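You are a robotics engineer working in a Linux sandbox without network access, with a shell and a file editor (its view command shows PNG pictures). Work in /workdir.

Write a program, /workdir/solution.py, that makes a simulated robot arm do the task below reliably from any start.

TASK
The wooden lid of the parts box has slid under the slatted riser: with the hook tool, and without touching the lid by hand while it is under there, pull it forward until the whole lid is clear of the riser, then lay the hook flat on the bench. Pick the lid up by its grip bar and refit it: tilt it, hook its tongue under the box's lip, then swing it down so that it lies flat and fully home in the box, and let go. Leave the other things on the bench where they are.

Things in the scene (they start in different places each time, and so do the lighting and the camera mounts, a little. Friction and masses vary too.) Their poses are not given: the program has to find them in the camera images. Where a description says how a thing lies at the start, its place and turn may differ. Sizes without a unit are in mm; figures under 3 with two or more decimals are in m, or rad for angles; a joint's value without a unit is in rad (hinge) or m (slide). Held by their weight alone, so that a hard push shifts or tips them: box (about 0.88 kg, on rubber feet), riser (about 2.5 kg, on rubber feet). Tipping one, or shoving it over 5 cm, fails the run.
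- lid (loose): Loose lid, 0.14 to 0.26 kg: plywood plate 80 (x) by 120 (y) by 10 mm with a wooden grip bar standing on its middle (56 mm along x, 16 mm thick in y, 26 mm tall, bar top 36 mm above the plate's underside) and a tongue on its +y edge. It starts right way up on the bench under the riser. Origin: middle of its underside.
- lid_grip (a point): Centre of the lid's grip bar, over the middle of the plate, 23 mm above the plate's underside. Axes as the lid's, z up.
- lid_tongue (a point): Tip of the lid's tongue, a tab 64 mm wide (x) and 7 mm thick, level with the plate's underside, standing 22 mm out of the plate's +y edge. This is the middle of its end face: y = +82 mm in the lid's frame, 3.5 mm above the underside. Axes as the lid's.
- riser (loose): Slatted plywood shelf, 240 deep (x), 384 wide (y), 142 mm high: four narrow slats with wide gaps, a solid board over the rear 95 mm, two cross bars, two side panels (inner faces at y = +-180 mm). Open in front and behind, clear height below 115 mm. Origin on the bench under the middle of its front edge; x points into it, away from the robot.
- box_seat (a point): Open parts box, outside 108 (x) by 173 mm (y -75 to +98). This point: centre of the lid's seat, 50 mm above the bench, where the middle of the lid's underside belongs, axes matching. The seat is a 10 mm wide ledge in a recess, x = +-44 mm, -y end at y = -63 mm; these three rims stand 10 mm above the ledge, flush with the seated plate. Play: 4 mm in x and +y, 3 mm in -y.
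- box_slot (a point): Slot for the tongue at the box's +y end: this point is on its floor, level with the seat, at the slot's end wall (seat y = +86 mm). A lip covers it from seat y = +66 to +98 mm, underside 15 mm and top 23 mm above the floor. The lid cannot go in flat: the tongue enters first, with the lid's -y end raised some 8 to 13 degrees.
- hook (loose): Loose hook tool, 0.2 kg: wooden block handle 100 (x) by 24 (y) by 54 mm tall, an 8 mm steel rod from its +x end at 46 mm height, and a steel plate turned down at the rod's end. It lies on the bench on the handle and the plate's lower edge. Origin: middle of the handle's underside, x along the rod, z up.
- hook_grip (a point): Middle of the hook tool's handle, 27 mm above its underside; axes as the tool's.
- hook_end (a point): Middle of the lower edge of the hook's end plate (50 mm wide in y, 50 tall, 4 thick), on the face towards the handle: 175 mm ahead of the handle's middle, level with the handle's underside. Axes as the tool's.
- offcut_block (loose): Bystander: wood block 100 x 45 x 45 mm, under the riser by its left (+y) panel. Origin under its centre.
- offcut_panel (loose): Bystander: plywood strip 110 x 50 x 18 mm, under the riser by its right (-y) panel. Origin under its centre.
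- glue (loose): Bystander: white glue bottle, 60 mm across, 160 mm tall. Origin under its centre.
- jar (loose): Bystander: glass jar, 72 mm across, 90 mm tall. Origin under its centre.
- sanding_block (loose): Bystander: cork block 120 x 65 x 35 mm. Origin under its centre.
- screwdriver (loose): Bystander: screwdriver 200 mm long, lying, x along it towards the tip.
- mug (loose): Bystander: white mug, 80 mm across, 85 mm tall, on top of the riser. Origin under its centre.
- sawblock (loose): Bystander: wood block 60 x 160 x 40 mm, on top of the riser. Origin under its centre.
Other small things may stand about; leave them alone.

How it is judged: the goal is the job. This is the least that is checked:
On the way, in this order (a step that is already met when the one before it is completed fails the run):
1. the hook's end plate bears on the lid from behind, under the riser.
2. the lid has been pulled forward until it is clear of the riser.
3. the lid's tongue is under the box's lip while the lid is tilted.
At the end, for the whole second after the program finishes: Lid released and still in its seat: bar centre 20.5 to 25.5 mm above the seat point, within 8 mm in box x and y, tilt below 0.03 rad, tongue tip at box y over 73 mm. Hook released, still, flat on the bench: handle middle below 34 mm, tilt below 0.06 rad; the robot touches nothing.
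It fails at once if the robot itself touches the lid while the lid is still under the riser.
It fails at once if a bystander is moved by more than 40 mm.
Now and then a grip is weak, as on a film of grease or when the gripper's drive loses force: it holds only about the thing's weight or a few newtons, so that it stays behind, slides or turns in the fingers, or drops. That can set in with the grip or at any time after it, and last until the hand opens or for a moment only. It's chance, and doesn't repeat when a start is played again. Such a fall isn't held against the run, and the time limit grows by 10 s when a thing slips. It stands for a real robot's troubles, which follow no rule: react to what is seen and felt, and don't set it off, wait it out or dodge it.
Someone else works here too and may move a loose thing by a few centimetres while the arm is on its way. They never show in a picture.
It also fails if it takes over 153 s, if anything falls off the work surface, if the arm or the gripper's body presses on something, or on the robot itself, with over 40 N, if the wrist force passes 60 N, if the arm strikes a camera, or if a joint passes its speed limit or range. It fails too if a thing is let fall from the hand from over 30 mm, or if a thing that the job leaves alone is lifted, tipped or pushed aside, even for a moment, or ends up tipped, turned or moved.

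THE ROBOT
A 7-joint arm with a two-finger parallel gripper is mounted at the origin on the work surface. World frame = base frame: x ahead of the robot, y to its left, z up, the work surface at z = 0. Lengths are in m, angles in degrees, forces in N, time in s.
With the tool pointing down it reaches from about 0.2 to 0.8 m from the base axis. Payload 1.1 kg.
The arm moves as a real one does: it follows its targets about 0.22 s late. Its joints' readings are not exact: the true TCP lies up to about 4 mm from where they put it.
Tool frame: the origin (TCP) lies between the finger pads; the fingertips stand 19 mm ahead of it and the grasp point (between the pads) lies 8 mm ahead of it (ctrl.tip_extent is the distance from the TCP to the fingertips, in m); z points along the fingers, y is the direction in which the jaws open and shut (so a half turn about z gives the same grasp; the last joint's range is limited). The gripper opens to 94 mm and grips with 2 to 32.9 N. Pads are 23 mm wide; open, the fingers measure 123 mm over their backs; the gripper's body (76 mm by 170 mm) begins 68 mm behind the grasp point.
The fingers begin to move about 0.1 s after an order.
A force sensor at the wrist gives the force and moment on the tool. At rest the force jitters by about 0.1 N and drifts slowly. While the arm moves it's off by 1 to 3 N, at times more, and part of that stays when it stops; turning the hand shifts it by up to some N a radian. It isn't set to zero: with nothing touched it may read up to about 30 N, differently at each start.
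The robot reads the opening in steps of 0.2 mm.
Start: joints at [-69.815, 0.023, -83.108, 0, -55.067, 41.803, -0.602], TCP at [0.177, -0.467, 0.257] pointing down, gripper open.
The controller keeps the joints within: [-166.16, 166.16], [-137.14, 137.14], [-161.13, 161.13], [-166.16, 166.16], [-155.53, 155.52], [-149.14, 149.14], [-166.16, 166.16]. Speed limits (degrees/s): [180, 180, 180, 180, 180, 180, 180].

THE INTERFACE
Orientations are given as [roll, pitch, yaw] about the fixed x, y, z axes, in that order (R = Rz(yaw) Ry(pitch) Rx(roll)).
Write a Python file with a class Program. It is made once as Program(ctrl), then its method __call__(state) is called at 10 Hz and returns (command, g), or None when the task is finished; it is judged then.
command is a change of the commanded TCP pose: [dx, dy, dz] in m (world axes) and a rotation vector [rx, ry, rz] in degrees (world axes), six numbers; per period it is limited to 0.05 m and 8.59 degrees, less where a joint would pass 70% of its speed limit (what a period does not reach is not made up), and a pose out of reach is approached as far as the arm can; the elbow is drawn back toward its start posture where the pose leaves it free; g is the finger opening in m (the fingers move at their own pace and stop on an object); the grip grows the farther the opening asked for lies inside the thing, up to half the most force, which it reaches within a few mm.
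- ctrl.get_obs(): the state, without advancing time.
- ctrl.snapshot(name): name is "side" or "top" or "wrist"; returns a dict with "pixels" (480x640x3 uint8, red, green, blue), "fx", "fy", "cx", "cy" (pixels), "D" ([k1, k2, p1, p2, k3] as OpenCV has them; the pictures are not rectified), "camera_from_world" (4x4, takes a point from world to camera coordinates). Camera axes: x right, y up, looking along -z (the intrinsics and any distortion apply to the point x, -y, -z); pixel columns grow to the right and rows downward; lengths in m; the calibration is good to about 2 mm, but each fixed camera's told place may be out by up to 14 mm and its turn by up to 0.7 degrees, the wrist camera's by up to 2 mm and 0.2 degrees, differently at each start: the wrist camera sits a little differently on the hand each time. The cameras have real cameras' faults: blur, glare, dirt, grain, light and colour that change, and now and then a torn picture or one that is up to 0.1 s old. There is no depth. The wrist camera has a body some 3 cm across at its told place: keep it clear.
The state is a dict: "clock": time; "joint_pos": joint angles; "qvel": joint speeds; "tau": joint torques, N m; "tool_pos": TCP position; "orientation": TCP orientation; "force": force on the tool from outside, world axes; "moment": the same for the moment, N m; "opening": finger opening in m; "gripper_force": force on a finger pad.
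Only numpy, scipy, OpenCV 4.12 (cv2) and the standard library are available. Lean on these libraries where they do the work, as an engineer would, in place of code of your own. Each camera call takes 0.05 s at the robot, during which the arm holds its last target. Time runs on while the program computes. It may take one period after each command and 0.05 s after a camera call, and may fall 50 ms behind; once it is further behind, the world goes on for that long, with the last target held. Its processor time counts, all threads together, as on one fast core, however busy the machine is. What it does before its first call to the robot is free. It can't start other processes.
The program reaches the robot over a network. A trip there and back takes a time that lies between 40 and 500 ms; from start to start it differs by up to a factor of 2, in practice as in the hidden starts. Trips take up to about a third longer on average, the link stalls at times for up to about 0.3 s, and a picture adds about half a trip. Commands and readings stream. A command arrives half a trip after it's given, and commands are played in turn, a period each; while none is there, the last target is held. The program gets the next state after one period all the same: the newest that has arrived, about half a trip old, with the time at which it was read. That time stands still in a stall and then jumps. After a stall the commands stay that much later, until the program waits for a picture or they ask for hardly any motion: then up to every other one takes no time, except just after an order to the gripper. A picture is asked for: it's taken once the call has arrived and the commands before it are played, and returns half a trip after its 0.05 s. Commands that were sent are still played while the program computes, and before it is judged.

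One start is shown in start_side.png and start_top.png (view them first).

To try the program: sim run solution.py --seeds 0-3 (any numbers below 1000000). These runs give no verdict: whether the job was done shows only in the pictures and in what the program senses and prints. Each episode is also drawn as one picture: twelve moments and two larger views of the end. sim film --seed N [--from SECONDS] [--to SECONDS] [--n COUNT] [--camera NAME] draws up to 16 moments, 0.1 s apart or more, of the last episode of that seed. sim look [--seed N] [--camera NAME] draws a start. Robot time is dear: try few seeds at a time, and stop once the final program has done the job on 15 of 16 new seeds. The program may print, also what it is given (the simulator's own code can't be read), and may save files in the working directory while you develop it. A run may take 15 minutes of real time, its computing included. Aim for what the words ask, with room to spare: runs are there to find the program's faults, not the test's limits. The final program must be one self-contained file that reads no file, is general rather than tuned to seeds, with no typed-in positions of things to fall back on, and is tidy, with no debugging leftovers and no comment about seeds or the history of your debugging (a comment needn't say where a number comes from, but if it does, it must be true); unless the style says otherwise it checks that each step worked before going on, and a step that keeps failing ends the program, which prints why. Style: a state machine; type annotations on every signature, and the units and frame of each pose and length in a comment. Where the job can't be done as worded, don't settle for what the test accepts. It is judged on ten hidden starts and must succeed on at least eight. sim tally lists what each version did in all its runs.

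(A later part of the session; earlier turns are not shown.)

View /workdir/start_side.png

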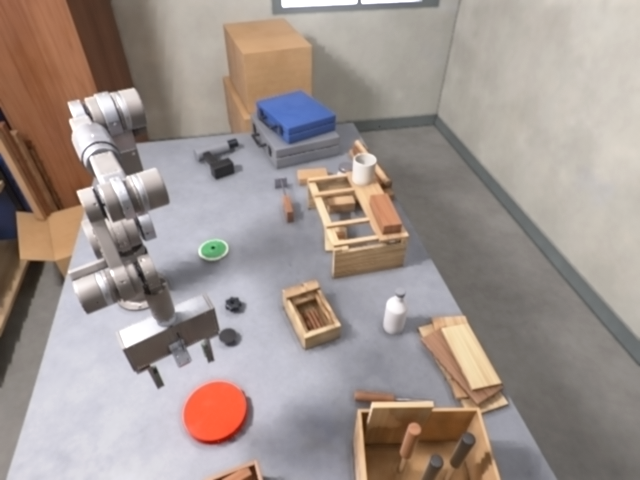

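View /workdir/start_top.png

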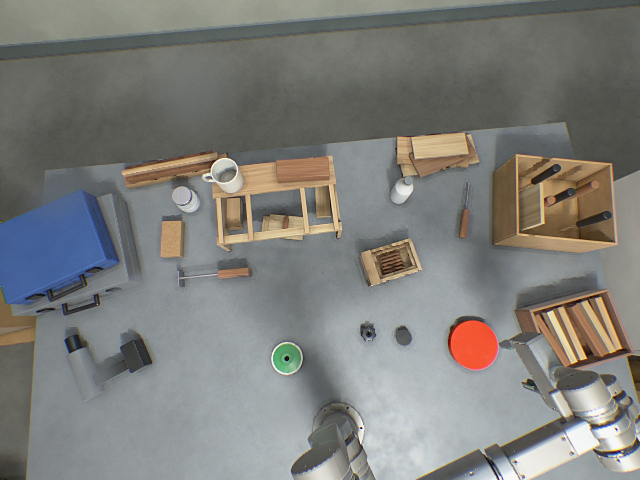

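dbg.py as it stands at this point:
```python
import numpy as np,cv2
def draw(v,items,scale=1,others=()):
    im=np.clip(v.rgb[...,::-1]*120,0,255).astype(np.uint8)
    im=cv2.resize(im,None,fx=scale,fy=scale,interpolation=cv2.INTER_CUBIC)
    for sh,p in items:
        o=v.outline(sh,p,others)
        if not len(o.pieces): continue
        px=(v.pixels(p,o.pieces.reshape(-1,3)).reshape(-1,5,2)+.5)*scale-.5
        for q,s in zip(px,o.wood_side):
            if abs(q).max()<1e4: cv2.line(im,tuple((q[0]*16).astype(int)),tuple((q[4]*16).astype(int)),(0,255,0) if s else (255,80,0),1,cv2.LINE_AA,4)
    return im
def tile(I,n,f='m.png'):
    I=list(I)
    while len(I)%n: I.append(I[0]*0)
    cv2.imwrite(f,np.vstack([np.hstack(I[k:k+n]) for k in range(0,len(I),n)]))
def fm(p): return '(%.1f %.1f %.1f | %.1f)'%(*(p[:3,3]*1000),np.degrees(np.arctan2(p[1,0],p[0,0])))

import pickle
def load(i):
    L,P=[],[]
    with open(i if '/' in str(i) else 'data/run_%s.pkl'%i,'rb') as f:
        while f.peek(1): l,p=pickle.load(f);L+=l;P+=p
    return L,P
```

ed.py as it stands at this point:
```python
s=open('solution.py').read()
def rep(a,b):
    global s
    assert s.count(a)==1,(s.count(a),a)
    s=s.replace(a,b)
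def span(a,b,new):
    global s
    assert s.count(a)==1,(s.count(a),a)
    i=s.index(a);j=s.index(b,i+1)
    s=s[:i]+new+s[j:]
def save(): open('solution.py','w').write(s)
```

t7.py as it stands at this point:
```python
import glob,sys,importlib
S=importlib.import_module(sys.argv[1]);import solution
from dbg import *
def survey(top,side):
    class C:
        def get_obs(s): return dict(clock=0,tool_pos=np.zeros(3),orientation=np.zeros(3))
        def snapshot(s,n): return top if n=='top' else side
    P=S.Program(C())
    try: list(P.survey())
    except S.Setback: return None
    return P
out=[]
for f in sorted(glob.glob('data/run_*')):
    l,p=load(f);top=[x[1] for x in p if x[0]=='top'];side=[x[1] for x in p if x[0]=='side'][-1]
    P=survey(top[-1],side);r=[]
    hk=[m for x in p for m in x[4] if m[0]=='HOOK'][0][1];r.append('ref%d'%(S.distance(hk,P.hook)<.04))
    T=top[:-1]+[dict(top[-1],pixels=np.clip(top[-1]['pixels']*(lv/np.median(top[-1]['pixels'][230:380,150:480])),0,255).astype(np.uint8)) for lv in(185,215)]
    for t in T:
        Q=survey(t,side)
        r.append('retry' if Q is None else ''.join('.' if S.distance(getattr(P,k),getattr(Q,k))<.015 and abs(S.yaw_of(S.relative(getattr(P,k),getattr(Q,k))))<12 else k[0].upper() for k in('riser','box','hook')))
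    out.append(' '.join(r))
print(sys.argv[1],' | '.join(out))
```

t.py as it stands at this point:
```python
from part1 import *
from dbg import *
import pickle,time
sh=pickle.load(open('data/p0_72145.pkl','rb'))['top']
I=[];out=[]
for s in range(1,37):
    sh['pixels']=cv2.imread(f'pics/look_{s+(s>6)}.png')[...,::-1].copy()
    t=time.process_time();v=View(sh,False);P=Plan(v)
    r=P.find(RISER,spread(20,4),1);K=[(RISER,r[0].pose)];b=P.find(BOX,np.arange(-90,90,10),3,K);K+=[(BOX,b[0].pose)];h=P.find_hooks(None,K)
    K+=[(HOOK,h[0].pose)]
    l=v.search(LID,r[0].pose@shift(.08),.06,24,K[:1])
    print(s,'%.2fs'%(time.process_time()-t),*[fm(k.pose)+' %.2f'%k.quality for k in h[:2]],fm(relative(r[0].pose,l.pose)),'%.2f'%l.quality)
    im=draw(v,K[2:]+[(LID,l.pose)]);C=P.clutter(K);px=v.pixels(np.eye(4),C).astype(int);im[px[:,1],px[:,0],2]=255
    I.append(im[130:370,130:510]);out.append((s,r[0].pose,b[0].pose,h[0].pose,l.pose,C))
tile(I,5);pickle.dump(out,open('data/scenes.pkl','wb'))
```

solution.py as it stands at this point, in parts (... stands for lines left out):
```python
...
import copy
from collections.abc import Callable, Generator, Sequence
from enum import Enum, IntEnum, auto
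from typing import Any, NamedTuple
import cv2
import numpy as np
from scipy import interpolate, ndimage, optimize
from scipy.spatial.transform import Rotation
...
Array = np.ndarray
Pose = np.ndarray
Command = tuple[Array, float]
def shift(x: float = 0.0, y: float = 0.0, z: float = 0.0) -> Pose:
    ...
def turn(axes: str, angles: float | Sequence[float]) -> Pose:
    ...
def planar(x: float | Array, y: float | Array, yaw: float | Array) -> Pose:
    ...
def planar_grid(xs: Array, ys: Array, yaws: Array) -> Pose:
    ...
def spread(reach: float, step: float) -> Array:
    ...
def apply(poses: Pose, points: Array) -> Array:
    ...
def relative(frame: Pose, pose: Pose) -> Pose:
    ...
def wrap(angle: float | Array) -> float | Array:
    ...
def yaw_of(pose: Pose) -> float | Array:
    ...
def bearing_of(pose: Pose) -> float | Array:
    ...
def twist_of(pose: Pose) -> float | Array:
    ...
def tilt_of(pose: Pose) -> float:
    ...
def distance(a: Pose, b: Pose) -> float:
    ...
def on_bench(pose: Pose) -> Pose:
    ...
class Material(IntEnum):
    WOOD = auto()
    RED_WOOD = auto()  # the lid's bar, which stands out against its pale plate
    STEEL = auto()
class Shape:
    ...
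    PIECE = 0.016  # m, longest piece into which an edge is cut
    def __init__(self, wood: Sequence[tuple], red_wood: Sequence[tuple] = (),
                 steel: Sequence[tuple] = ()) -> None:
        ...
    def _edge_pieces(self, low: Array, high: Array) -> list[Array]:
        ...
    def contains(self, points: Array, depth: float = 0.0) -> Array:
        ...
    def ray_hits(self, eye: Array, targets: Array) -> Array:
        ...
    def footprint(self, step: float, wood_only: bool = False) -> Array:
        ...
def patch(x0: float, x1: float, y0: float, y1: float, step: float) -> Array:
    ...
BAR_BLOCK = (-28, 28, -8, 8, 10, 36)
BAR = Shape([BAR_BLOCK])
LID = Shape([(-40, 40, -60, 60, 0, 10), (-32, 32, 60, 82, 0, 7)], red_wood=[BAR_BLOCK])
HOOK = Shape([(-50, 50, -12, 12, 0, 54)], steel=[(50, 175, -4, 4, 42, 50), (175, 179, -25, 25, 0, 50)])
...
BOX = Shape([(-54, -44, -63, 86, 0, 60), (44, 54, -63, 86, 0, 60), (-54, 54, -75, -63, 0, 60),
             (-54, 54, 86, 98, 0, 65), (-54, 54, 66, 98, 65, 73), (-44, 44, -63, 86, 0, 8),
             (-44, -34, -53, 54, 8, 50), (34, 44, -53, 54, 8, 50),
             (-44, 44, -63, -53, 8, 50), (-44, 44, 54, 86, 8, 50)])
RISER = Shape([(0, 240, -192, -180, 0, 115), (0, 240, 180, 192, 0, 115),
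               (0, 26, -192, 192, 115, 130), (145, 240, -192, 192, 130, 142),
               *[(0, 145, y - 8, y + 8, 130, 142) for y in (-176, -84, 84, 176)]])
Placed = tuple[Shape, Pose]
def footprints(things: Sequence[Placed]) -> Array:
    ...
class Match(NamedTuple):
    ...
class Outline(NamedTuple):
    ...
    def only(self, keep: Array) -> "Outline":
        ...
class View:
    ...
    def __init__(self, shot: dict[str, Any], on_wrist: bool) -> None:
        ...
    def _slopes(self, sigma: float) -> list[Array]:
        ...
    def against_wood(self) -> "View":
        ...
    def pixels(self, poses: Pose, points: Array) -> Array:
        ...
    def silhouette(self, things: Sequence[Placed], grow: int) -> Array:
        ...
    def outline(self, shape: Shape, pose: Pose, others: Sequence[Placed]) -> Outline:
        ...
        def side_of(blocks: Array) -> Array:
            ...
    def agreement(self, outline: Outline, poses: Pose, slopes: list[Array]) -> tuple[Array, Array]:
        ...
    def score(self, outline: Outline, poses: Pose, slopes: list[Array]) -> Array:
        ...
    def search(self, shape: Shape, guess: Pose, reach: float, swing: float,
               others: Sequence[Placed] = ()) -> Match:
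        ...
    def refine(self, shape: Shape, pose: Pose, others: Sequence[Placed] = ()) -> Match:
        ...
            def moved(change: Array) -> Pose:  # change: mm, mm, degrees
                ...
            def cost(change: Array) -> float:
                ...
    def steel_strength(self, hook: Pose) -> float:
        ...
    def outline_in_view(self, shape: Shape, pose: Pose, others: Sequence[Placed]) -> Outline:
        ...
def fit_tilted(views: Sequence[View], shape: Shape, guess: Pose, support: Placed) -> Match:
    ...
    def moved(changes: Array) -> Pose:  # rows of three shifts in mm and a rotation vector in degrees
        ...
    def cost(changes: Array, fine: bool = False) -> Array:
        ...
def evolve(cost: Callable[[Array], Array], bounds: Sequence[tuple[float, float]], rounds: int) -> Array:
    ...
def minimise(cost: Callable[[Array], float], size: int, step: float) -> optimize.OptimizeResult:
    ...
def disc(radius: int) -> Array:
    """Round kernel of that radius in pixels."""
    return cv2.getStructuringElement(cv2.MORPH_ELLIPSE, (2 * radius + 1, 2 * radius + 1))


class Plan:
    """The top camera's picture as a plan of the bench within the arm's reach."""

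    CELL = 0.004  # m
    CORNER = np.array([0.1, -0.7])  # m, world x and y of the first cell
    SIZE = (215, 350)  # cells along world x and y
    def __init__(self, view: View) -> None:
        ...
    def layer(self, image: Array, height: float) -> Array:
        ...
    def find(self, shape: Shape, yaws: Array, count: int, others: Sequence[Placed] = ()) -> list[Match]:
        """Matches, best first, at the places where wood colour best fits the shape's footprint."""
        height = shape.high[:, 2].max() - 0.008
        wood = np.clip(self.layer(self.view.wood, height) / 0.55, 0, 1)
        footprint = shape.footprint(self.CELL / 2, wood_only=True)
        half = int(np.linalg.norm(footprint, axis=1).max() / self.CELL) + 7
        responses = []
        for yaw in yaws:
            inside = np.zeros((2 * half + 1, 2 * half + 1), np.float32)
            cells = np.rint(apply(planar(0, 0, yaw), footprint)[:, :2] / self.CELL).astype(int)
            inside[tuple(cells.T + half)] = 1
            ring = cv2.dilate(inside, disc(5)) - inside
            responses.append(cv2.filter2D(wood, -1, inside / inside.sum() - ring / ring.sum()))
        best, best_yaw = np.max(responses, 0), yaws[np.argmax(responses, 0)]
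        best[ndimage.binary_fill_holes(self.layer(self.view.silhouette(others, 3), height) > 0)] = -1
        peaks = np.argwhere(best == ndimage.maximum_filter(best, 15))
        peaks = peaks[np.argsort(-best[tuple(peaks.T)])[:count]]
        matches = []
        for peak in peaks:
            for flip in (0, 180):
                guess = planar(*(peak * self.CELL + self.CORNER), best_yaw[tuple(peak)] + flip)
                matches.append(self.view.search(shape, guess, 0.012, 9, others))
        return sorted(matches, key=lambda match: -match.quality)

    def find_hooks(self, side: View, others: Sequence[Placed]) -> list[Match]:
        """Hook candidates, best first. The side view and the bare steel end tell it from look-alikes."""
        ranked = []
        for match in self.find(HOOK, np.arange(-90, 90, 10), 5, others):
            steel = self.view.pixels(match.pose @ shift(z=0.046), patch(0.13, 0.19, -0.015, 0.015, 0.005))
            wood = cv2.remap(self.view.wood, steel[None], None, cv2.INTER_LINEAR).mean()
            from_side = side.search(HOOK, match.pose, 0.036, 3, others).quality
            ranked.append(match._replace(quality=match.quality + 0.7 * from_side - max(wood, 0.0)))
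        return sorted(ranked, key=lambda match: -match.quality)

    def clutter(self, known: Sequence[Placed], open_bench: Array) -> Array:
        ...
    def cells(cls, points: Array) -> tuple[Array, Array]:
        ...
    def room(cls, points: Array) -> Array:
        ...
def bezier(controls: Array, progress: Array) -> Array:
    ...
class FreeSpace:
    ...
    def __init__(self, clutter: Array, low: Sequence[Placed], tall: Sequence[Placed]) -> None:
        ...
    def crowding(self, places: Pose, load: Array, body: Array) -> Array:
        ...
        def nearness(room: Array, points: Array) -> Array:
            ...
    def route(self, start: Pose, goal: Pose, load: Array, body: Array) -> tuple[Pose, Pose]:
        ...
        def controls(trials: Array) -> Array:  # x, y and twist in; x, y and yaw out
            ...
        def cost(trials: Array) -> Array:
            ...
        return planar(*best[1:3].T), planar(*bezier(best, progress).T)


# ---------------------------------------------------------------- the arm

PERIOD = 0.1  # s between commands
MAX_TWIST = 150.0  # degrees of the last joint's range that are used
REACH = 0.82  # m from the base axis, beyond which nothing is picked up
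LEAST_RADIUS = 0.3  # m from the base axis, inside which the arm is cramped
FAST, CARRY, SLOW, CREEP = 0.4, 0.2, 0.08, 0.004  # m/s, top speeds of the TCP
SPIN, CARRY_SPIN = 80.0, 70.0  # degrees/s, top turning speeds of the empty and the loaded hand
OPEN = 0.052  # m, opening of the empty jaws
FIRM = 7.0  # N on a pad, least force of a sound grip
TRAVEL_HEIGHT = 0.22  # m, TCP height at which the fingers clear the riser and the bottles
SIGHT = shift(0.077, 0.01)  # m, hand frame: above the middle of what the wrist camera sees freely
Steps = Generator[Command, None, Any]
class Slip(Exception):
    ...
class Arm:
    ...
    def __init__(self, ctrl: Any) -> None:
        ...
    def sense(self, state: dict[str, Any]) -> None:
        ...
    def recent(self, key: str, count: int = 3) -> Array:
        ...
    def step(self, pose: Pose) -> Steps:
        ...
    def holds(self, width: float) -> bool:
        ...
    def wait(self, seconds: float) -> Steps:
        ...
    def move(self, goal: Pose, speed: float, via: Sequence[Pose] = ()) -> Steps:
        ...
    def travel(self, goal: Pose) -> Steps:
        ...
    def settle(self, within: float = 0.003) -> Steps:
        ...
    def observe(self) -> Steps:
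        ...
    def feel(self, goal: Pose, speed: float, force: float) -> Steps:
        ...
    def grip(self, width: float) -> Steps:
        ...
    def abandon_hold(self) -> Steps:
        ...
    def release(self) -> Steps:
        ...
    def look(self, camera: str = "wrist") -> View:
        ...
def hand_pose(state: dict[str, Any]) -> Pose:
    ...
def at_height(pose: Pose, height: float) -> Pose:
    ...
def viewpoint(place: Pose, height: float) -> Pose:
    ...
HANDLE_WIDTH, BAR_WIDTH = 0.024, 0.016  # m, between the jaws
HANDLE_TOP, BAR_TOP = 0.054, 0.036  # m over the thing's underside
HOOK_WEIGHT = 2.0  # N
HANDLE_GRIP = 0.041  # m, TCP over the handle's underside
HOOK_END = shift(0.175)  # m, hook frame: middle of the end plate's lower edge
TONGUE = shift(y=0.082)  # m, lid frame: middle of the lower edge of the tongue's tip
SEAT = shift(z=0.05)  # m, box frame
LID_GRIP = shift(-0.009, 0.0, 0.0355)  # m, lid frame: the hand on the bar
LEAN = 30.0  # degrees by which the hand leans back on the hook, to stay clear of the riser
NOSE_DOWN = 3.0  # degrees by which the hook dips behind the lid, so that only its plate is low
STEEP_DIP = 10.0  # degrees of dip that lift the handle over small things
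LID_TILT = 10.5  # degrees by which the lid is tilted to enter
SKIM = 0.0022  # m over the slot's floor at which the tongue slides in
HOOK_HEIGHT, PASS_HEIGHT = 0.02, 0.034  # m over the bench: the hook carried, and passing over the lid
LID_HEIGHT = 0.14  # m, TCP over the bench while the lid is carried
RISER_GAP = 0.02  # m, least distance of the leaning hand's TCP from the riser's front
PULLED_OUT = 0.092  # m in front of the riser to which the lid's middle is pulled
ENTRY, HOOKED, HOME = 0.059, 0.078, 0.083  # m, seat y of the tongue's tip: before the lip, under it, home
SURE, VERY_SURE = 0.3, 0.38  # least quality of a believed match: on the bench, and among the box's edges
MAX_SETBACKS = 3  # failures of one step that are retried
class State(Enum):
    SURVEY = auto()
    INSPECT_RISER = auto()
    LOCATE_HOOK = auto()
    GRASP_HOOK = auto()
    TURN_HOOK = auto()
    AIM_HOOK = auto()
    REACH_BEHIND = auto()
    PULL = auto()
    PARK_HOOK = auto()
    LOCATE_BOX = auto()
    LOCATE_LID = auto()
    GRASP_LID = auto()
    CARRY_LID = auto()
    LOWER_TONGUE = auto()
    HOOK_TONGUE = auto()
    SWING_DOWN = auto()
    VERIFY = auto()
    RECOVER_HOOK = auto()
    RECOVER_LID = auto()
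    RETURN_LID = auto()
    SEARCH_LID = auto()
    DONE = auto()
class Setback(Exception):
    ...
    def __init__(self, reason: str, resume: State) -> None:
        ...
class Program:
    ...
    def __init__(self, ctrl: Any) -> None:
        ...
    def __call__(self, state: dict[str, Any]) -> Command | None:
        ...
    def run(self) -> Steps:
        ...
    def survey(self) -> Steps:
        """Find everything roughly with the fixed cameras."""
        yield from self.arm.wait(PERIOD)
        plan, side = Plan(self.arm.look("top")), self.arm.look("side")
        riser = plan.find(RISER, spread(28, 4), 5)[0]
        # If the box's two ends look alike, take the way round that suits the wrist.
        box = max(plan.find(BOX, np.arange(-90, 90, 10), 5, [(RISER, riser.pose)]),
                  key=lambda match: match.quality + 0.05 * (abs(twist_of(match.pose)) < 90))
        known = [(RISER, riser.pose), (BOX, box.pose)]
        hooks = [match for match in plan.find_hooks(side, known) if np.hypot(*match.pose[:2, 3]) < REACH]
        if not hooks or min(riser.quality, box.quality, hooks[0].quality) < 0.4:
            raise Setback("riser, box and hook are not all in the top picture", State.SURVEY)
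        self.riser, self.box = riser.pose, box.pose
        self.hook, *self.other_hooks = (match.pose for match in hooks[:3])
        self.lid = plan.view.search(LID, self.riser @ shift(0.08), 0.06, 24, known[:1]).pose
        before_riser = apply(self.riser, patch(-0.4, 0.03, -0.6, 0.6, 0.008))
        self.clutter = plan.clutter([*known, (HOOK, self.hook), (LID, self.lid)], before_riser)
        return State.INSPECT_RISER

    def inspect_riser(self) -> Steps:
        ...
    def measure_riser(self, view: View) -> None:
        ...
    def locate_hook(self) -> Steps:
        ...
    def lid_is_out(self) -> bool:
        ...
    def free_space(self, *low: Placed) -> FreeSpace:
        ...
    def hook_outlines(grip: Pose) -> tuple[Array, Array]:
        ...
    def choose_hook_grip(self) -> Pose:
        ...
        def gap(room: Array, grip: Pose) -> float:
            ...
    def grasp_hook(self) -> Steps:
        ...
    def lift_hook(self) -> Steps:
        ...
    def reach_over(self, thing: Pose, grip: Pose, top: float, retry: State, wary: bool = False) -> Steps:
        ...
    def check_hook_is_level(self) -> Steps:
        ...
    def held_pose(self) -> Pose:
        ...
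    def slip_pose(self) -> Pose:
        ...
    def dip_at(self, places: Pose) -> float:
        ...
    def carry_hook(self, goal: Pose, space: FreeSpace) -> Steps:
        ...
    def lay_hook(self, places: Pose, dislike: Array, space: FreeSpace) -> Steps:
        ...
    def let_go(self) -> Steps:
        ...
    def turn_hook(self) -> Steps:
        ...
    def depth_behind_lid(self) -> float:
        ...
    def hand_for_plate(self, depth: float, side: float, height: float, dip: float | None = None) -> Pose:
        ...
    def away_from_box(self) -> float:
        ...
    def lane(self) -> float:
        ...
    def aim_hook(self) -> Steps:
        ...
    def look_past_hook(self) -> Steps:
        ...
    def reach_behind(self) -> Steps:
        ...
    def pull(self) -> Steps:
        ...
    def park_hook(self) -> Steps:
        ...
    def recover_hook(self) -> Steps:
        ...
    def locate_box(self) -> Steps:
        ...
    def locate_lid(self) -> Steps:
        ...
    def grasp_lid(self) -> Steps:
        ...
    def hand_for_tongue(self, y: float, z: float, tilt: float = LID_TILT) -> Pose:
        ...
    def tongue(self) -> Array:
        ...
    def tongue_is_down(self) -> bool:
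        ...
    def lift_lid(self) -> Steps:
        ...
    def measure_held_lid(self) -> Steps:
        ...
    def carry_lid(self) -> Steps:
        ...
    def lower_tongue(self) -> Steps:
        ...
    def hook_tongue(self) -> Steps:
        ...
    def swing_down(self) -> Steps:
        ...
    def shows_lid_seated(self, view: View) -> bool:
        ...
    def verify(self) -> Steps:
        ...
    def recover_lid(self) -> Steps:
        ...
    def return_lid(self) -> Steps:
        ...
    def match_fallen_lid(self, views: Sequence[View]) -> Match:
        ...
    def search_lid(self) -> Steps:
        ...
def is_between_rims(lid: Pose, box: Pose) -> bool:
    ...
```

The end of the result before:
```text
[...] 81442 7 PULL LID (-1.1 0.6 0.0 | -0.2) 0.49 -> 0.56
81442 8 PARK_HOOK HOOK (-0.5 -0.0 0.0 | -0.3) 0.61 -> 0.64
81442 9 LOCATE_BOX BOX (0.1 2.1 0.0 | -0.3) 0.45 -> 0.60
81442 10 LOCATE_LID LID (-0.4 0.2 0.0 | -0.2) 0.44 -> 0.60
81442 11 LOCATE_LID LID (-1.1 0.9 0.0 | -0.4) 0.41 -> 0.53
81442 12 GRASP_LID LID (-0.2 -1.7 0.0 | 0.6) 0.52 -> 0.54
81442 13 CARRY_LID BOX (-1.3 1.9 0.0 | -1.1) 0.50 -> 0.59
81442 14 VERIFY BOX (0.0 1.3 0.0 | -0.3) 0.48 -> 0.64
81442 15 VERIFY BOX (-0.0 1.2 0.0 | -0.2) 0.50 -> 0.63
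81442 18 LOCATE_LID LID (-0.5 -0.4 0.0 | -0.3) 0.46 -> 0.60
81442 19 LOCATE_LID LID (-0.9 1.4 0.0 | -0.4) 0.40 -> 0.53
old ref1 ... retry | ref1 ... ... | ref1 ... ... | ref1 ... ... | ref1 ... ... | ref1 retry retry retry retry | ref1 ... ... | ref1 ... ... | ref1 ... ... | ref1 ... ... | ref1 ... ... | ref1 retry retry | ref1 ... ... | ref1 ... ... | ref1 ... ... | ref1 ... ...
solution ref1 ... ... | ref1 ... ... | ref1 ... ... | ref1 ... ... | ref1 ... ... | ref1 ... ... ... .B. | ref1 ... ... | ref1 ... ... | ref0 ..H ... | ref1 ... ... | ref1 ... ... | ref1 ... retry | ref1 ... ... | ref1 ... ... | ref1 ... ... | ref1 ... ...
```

```bash
cd /workdir; python3 - <<'E'
from solution import *
from dbg import *
l,p=load(57697)
v=View(p[0][1],False);sd=View(p[1][1],False);P=Plan(v);r=P.find(RISER,spread(28,4),5)[0];b=P.find(BOX,np.arange(-90,90,10),3,[(RISER,r.pose)])[0]
K=[(RISER,r.pose),(BOX,b.pose)];H=P.find_hooks(sd,K)
for m in H: print(fm(m.pose),m.quality)
print([(fm(m.pose),round(m.quality,2)) for m in P.find(HOOK,np.arange(-90,90,10),10,K)])
tile([p[0][1]['pixels'][...,::-1],draw(v,[(HOOK,m.pose) for m in H]),cv2.cvtColor(np.clip(v.wood/.55*255,0,255).astype(np.uint8),8)],3)
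E
```

View /workdir/m.png

```text
(242.7 -662.2 0.0 | -157.9) 0.692011599138322
(873.6 597.6 0.0 | 100.8) 0.66014209124048
(878.6 -317.6 0.0 | 173.0) 0.6211804694256189
(573.1 -450.8 0.0 | 163.3) 0.505735575614245
(873.2 596.1 0.0 | -88.8) 0.4592365656018982
(583.2 -450.2 0.0 | -12.0) 0.4544201139459141
(151.5 -414.7 0.0 | 60.6) 0.45317150126252537
(242.3 -684.2 0.0 | 10.9) 0.3849458528577467
(150.4 -427.2 0.0 | -119.5) 0.32920600603335953
(855.6 -324.9 0.0 | 1.1) 0.32207403063821116
[('(426.8 -451.3 0.0 | 21.3)', np.float64(0.46)), ('(902.7 511.5 0.0 | -87.6)', np.float64(0.38)), ('(873.2 596.1 0.0 | -88.8)', np.float64(0.38)), ('(898.0 369.0 0.0 | 90.2)', np.float64(0.37)), ('(878.6 -317.6 0.0 | 173.0)', np.float64(0.34)), ('(573.1 -450.8 0.0 | 163.3)', np.float64(0.33)), ('(426.6 -451.4 0.0 | -156.6)', np.float64(0.31)), ('(881.0 511.8 0.0 | 102.2)', np.float64(0.3)), ('(873.6 597.6 0.0 | 100.8)', np.float64(0.3)), ('(242.7 -662.2 0.0 | -157.9)', np.float64(0.29)), ('(583.2 -450.2 0.0 | -12.0)', np.float64(0.27)), ('(233.0 -489.9 0.0 | -131.5)', np.float64(0.27)), ('(151.5 -414.7 0.0 | 60.6)', np.float64(0.24)), ('(912.7 389.3 0.0 | -92.1)', np.float64(0.23)), ('(242.3 -684.2 0.0 | 10.9)', np.float64(0.23)), ('(217.1 -497.1 0.0 | 22.8)', np.float64(0.22)), ('(855.6 -324.9 0.0 | 1.1)', np.float64(0.2)), ('(243.0 -473.0 0.0 | -113.1)', np.float64(0.19)), ('(256.4 -440.5 0.0 | 86.3)', np.float64(0.19)), ('(150.4 -427.2 0.0 | -119.5)', np.float64(0.18))]
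```

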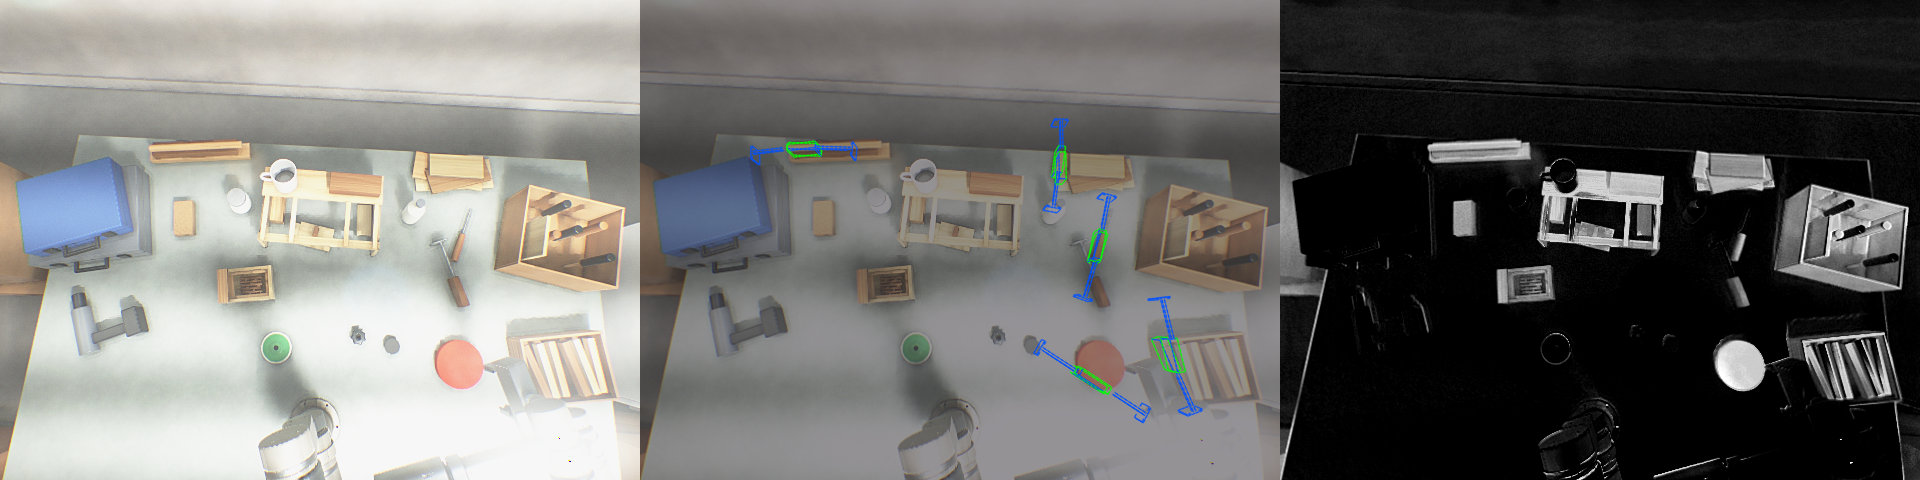

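```bash
cd /workdir; python3 - <<'E'
from ed import *
rep("np.clip(self.layer(self.view.wood, height) / 0.55, 0, 1)","np.clip(self.layer(self.view.wood / (self.view.light + 0.4), height) / 0.3, 0, 1)")
rep("        peaks = peaks[np.argsort(","        peaks = peaks[np.linalg.norm(peaks * self.CELL + self.CORNER, axis=1) < self.REACH]\n        peaks = peaks[np.argsort(")
rep("REACH = 0.82  # m from the base axis, beyond which nothing is picked up\n","")
rep("    SIZE = (215, 350)","    REACH = 0.82  # m from the base axis, beyond which nothing is looked for\n    SIZE = (215, 350)")
rep("[match for match in plan.find_hooks(side, known) if np.hypot(*match.pose[:2, 3]) < REACH]\n        if not hooks or min(","plan.find_hooks(side, known)\n        if min(")
rep("np.arange(-90, 90, 10), 5, others):","np.arange(-90, 90, 10), 8, others)[:8]:")
span("            steel = self.view.pixels(","            from_side",'''            places = self.view.pixels(match.pose @ shift(z=0.046), bare)
            wood = cv2.remap(self.view.wood, places[None], None, cv2.INTER_LINEAR).mean()
''')
rep("        ranked = []\n","        bare = np.vstack([patch(0.13, 0.19, -0.015, 0.015, 0.005),  # m, hook frame: where no wood is expected\n                          patch(-0.05, 0.05, 0.04, 0.045, 0.005), patch(-0.05, 0.05, -0.045, -0.04, 0.005)])\n        ranked = []\n")
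rep("- max(wood, 0.0)","- 2 * max(wood, 0.0)")
rep("The side view and the bare steel end tell it from look-alikes.","The side view and the bare bench round it tell it from look-alikes.")
save()
E
cat > t9.py <<'E'
from solution import *
import pickle
sh=pickle.load(open('data/p0_72145.pkl','rb'))['top']
class Sd:
    def search(s,*a): return Match(None,0,0)
o=[]
for s,r0,b0,h0,l0,_ in pickle.load(open('data/scenes.pkl','rb')):
    sh['pixels']=cv2.imread(f'pics/look_{s+(s>6)}.png')[...,::-1].copy()
    P=Plan(View(sh,False));r=P.find(RISER,spread(28,4),5)[0];K=[(RISER,r.pose)];b=P.find(BOX,np.arange(-90,90,10),5,K)[0];h=P.find_hooks(Sd(),K+[(BOX,b.pose)])
    o.append('%d:%s%.2f'%(s,''.join('.' if distance(a,c.pose)<.012 and abs(yaw_of(relative(a,c.pose)))<10 else 'X' for a,c in((r0,r),(b0,b),(h0,h[0]))),h[0].quality-h[1].quality))
print(*o)
E
export OMP_NUM_THREADS=1; python3 t7.py solution & python3 t9.py; wait
```

```text
1:...0.26 2:...0.13 3:...0.12 4:...0.29 5:...0.19 6:...0.19 7:...0.13 8:...0.11 9:...0.32 10:...0.33 11:...0.08 12:...0.18 13:...0.28 14:...0.03 15:...0.30 16:...0.20 17:...0.24 18:...0.21 19:...0.26 20:...0.21 21:...0.19 22:...0.24 23:...0.42 24:...0.20 25:...0.23 26:...0.36 27:...0.33 28:...0.13 29:...0.38 30:...0.27 31:...0.27 32:...0.20 33:...0.29 34:..X0.03 35:...0.28 36:...0.22
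solution ref1 ... ... | ref1 ... ... | ref1 ... ... | ref1 ... ... | ref1 ... ... | ref1 ... ... ... .B. | ref1 ... ... | ref1 ... ... | ref1 ... ... | ref1 ... ... | ref1 ... ... | ref1 ... retry | ref1 ... ... | ref1 ... ... | ref1 ... ... | ref1 ... ...
```

```bash
cd /workdir; awk 'length>118' solution.py; python3 - <<'E'
import ast,re
s=open('solution.py').read();t=ast.parse(s)
for n in ast.walk(t):
    if isinstance(n,ast.FunctionDef):
        if n.returns is None or any(a.annotation is None and a.arg not in('self','cls') for a in n.args.args): print('unannotated',n.name)
        if len(re.findall(r'\b'+n.name+r'\b',s,re.I))<2: print('unused',n.name)
for c in set(re.findall(r'\b[A-Z][A-Z_]{2,}\b',s)):
    if len(re.findall(r'\b'+c+r'\b',s))<2: print('unused',c)
E
md5sum solution.py; sim run solution.py --seeds 200-203; sim run solution.py --seeds 204-207
```

```text
unused __call__
unused INTER_AREA
unused MORPH_ELLIPSE
unused CC_STAT_AREA
bdfa050f4dcbbc3d45716c52e3bd1432  solution.py
seed 200: ran (94.33 s, 3.87 s of it while the program computed)
  peaks (forces smoothed over 0.04 s; joint_speed as a share of its limit): {'wrist_N': 8.61, 'joint_speed': 0.44}
  printed:
    Done: the lid is seated and the hook lies on the bench.
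seed 201: ran (92.17 s, 3.96 s of it while the program computed)
  peaks (forces smoothed over 0.04 s; joint_speed as a share of its limit): {'wrist_N': 8.49, 'joint_speed': 0.46}
  printed:
    Done: the lid is seated and the hook lies on the bench.
seed 202: ran (78.17 s, 3.71 s of it while the program computed)
  peaks (forces smoothed over 0.04 s; joint_speed as a share of its limit): {'wrist_N': 3.81, 'joint_speed': 0.57}
  printed:
    Done: the lid is seated and the hook lies on the bench.
seed 203: ran (115.41 s, 4.76 s of it while the program computed)
  peaks (forces smoothed over 0.04 s; joint_speed as a share of its limit): {'wrist_N': 7.79, 'joint_speed': 0.51}; upsets: ['hook was moved 23 mm at 14.1 s']
  printed:
    Done: the lid is seated and the hook lies on the bench.
seed 200 drawn, picture: /workdir/pics/film_30_200.png
seed 201 drawn, picture: /workdir/pics/film_30_201.png
seed 202 drawn, picture: /workdir/pics/film_30_202.png
seed 203 drawn, picture: /workdir/pics/film_30_203.png
4 run
seed 204: ran (97.6 s, 3.57 s of it while the program computed)
  peaks (forces smoothed over 0.04 s; joint_speed as a share of its limit): {'wrist_N': 6.29, 'joint_speed': 0.44}
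  printed:
    Done: the lid is seated and the hook lies on the bench.
seed 205: ran (86.91 s, 3.67 s of it while the program computed)
  peaks (forces smoothed over 0.04 s; joint_speed as a share of its limit): {'wrist_N': 3.11, 'joint_speed': 0.56}; upsets: ['hook was moved 21 mm at 11.7 s']
  printed:
    Done: the lid is seated and the hook lies on the bench.
seed 206: ran (79.44 s, 3.48 s of it while the program computed)
  peaks (forces smoothed over 0.04 s; joint_speed as a share of its limit): {'wrist_N': 3.28, 'joint_speed': 0.42}; upsets: ['hook was moved 22 mm at 10.8 s']
  printed:
    Done: the lid is seated and the hook lies on the bench.
seed 207: ran (78.27 s, 3.93 s of it while the program computed)
  peaks (forces smoothed over 0.04 s; joint_speed as a share of its limit): {'wrist_N': 3.97, 'joint_speed': 0.49}; upsets: ['hook was moved 16 mm at 4.0 s']
  printed:
    Done: the lid is seated and the hook lies on the bench.
seed 204 drawn, picture: /workdir/pics/film_34_204.png
seed 205 drawn, picture: /workdir/pics/film_34_205.png
seed 206 drawn, picture: /workdir/pics/film_34_206.png
seed 207 drawn, picture: /workdir/pics/film_34_207.png
4 run
```

```bash
cd /workdir; md5sum solution.py; sim run solution.py --seeds 208-211; sim run solution.py --seeds 212-215; cat > ends.py <<'E'
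import glob,cv2,numpy as np
from dbg import tile
for name,ss in(('m.png',range(200,208)),('m2.png',range(208,216))):
    I=[]
    for s in ss:
        im=cv2.imread(sorted(glob.glob(f'pics/film_*_{s}.png'))[-1])
        a=np.hstack([np.vstack([im[25:185,90:250],im[475:635,990:1150]]),im[675:995,130:460],im[760:1080,690:1140]]).copy()
        I.append(cv2.putText(a,str(s),(170,310),0,.8,(0,255,255),2))
    tile(I,2,name)
E
python3 ends.py
```

View /workdir/m.png

View /workdir/m2.png

```text
bdfa050f4dcbbc3d45716c52e3bd1432  solution.py
seed 208: ran (78.76 s, 3.72 s of it while the program computed)
  peaks (forces smoothed over 0.04 s; joint_speed as a share of its limit): {'wrist_N': 2.9, 'joint_speed': 0.44}
  printed:
    Done: the lid is seated and the hook lies on the bench.
seed 209: ran (79.58 s, 3.64 s of it while the program computed)
  peaks (forces smoothed over 0.04 s; joint_speed as a share of its limit): {'wrist_N': 2.44, 'joint_speed': 0.42}
  printed:
    Done: the lid is seated and the hook lies on the bench.
seed 210: ran (90.6 s, 3.97 s of it while the program computed)
  peaks (forces smoothed over 0.04 s; joint_speed as a share of its limit): {'wrist_N': 5.85, 'joint_speed': 0.42}; upsets: ['hook was moved 23 mm at 13.0 s']
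  printed:
    Done: the lid is seated and the hook lies on the bench.
seed 211: ran (129.25 s, 4.33 s of it while the program computed)
  peaks (forces smoothed over 0.04 s; joint_speed as a share of its limit): {'wrist_N': 7.44, 'joint_speed': 0.55}; upsets: ['hook was moved 22 mm at 12.5 s']
  printed:
    GRASP_LID failed: the jaws lost their hold
    Done: the lid is seated and the hook lies on the bench.
seed 208 drawn, picture: /workdir/pics/film_38_208.png
seed 209 drawn, picture: /workdir/pics/film_38_209.png
seed 210 drawn, picture: /workdir/pics/film_38_210.png
seed 211 drawn, picture: /workdir/pics/film_38_211.png
4 run
seed 212: ran (92.72 s, 3.67 s of it while the program computed)
  peaks (forces smoothed over 0.04 s; joint_speed as a share of its limit): {'wrist_N': 6.8, 'joint_speed': 0.52}
  printed:
    Done: the lid is seated and the hook lies on the bench.
seed 213: ran (78.68 s, 3.54 s of it while the program computed)
  peaks (forces smoothed over 0.04 s; joint_speed as a share of its limit): {'wrist_N': 4.12, 'joint_speed': 0.58}
  printed:
    Done: the lid is seated and the hook lies on the bench.
seed 214: ran (100.22 s, 4.34 s of it while the program computed)
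  peaks (forces smoothed over 0.04 s; joint_speed as a share of its limit): {'wrist_N': 13.37, 'joint_speed': 0.56}; upsets: ['hook was moved 24 mm at 8.0 s']
  printed:
    GRASP_LID failed: the jaws lost their hold
    Done: the lid is seated and the hook lies on the bench.
seed 215: ran (79.23 s, 3.56 s of it while the program computed)
  peaks (forces smoothed over 0.04 s; joint_speed as a share of its limit): {'wrist_N': 4.26, 'joint_speed': 0.44}; upsets: ['hook was moved 25 mm at 4.4 s']
  printed:
    Done: the lid is seated and the hook lies on the bench.
seed 212 drawn, picture: /workdir/pics/film_42_212.png
seed 213 drawn, picture: /workdir/pics/film_42_213.png
seed 214 drawn, picture: /workdir/pics/film_42_214.png
seed 215 drawn, picture: /workdir/pics/film_42_215.png
4 run
```

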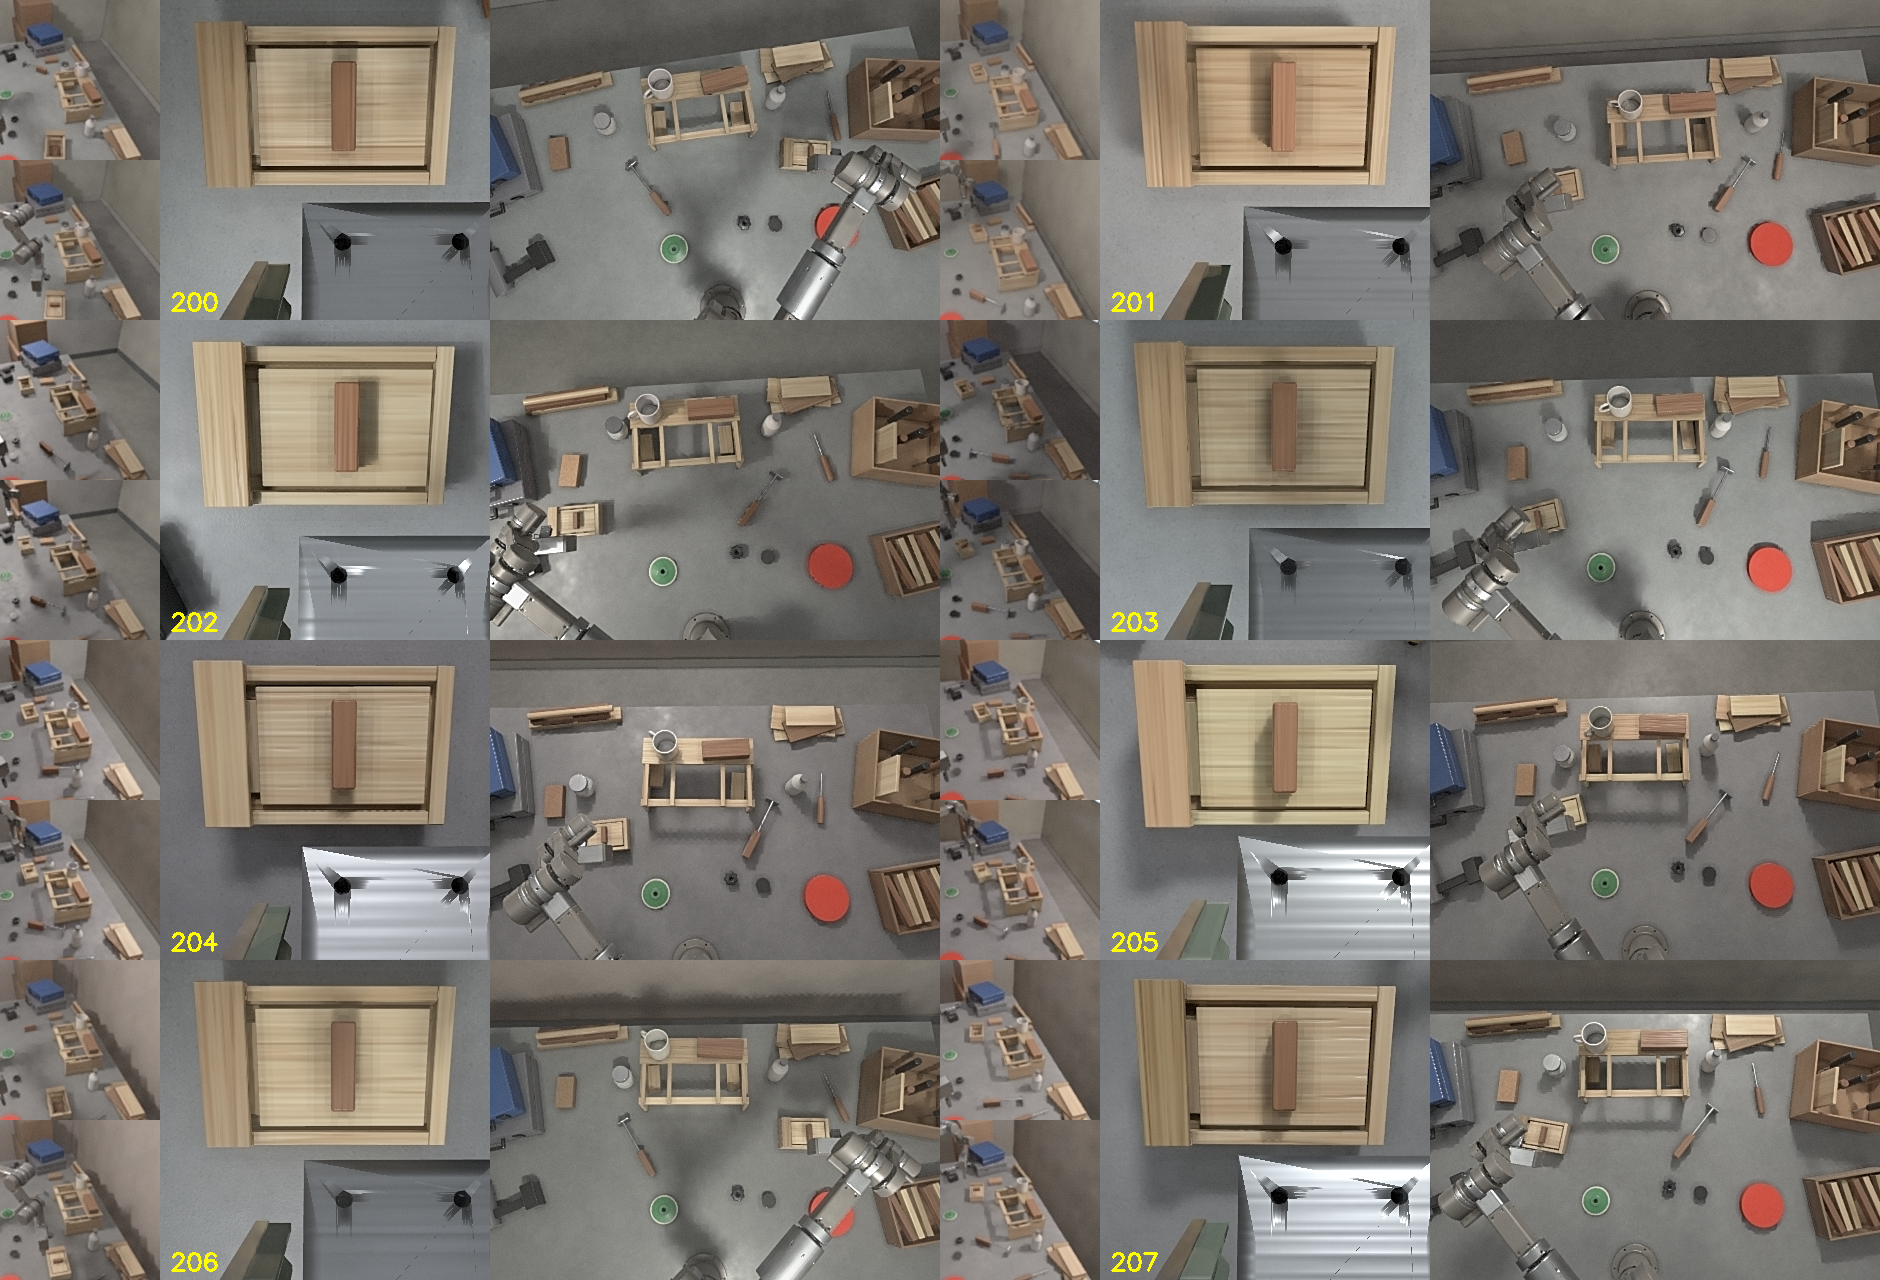

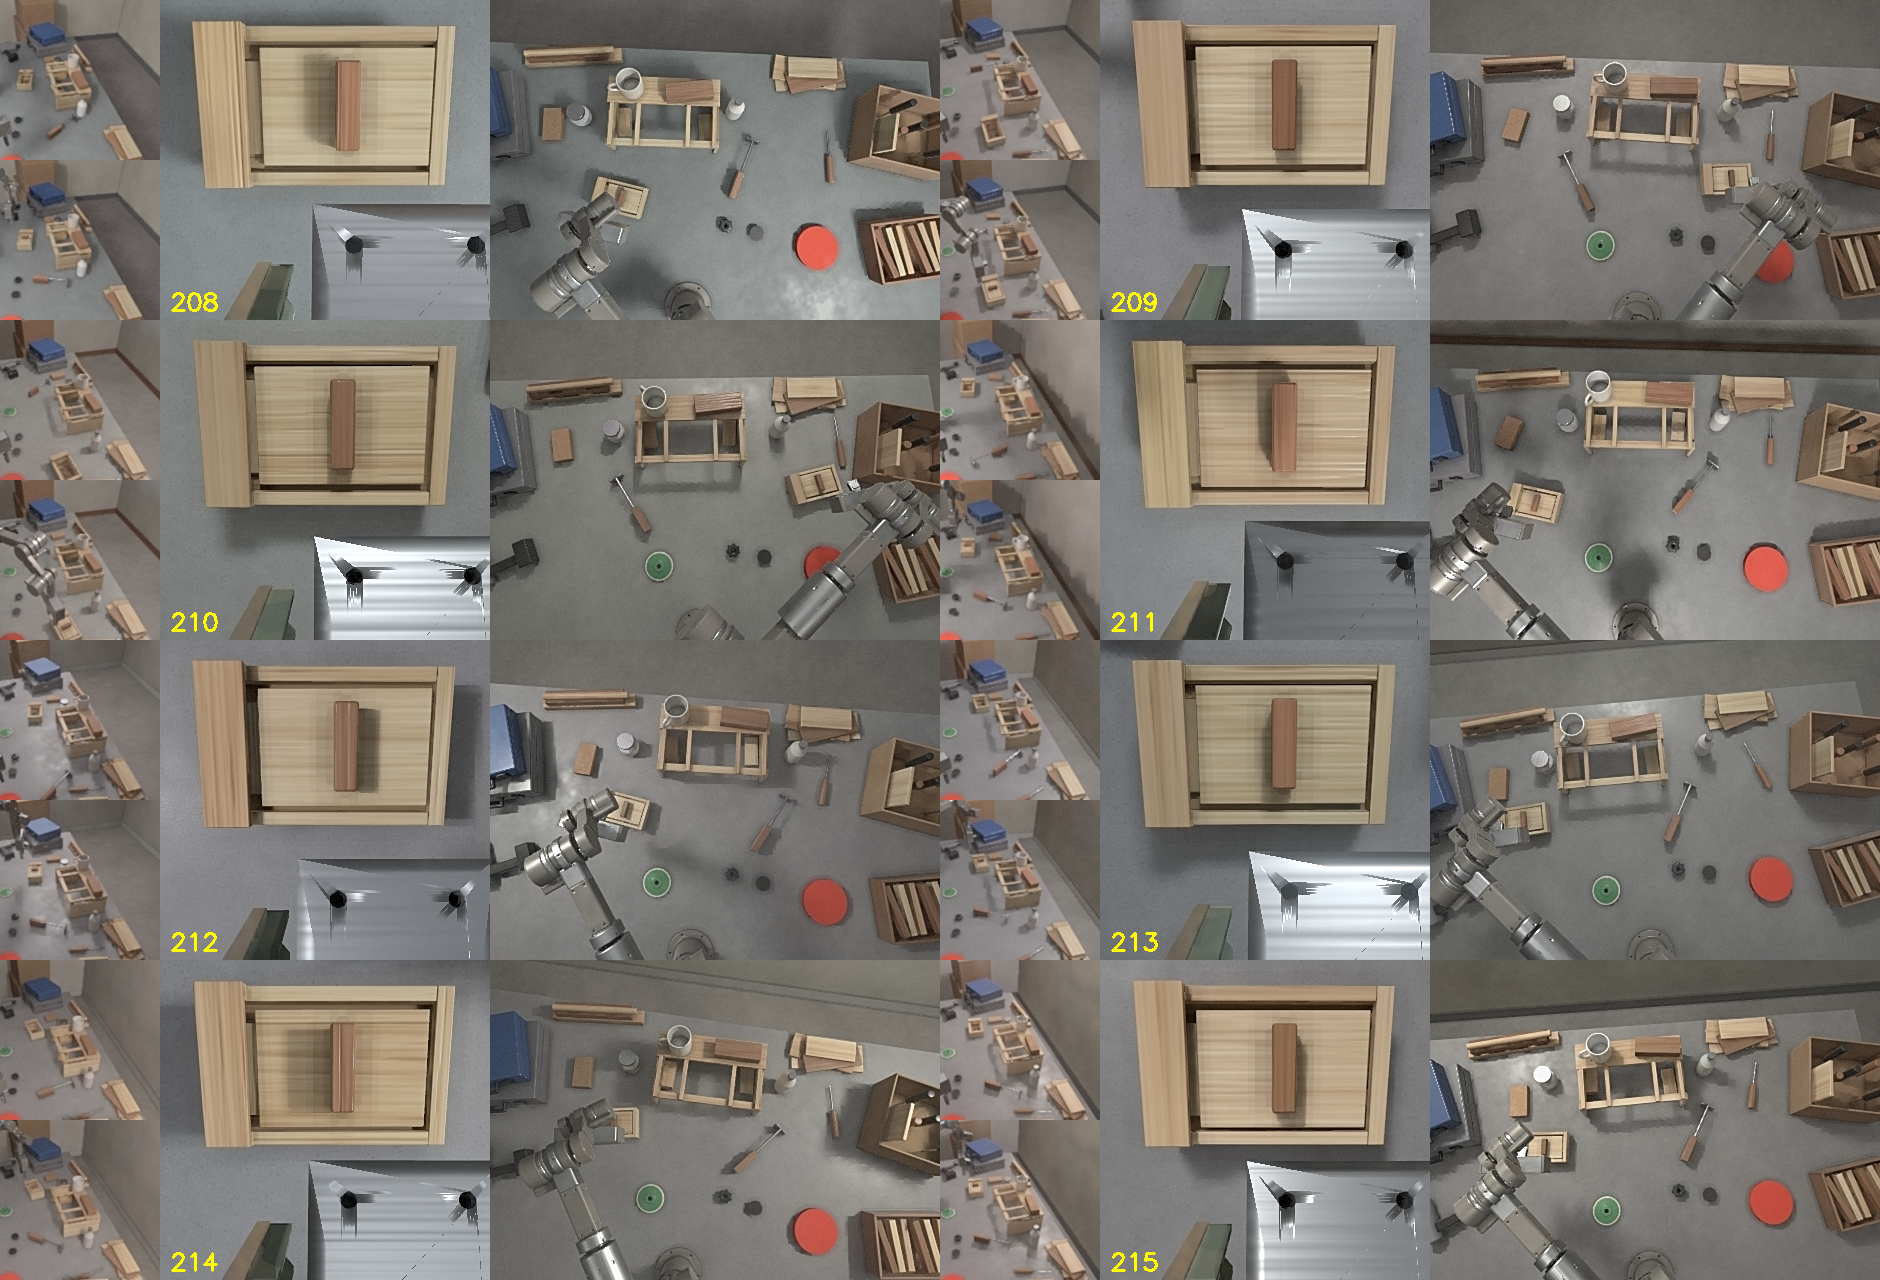

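```bash
cd /workdir && md5sum solution.py && python3 -m py_compile solution.py && sim tally | tail -40
```

```text
bdfa050f4dcbbc3d45716c52e3bd1432  solution.py
versions 1-2: 3 runs
version 3, dev.py: 1 runs, on seeds 1; peak wrist force 6 N, highest fall 0 mm, largest shift of a thing to be left alone 0 mm
version 4, dev.py: 3 runs, on seeds 2-3,34; peak wrist force 4 N, highest fall 0 mm, largest shift of a thing to be left alone 0 mm
version 5, dev.py: 3 runs, on seeds 2-3,34; peak wrist force 12 N, highest fall 0 mm, largest shift of a thing to be left alone 0 mm
version 6, dev.py: 4 runs, on seeds 11,20,24,36; peak wrist force 61 N, highest fall 19 mm, largest shift of a thing to be left alone 0 mm
version 7, dev.py: 3 runs, on seeds 11,20,24; peak wrist force 19 N, highest fall 1 mm, largest shift of a thing to be left alone 0 mm
version 8, devf.py: 1 runs, on seeds 40; peak wrist force 31 N, highest fall 14 mm, largest shift of a thing to be left alone 0 mm
version 9, devf.py: 1 runs, on seeds 41; peak wrist force 34 N, highest fall 24 mm, largest shift of a thing to be left alone 0 mm
version 10, devf.py: 1 runs, on seeds 42; peak wrist force 11 N, highest fall 4 mm, largest shift of a thing to be left alone 0 mm
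version 11, devf.py: 1 runs, on seeds 43; peak wrist force 18 N, highest fall 82 mm, largest shift of a thing to be left alone 0 mm
version 12, devf.py: 1 runs, on seeds 44; peak wrist force 7 N, highest fall 0 mm, largest shift of a thing to be left alone 0 mm
version 13, dev.py: 4 runs, on seeds 100-103; peak wrist force 8 N, highest fall 0 mm, largest shift of a thing to be left alone 0 mm
version 14, solution.py as it stands: 16 runs, on seeds 200-215; peak wrist force 13 N, highest fall 0 mm, largest shift of a thing to be left alone 0 mm
```

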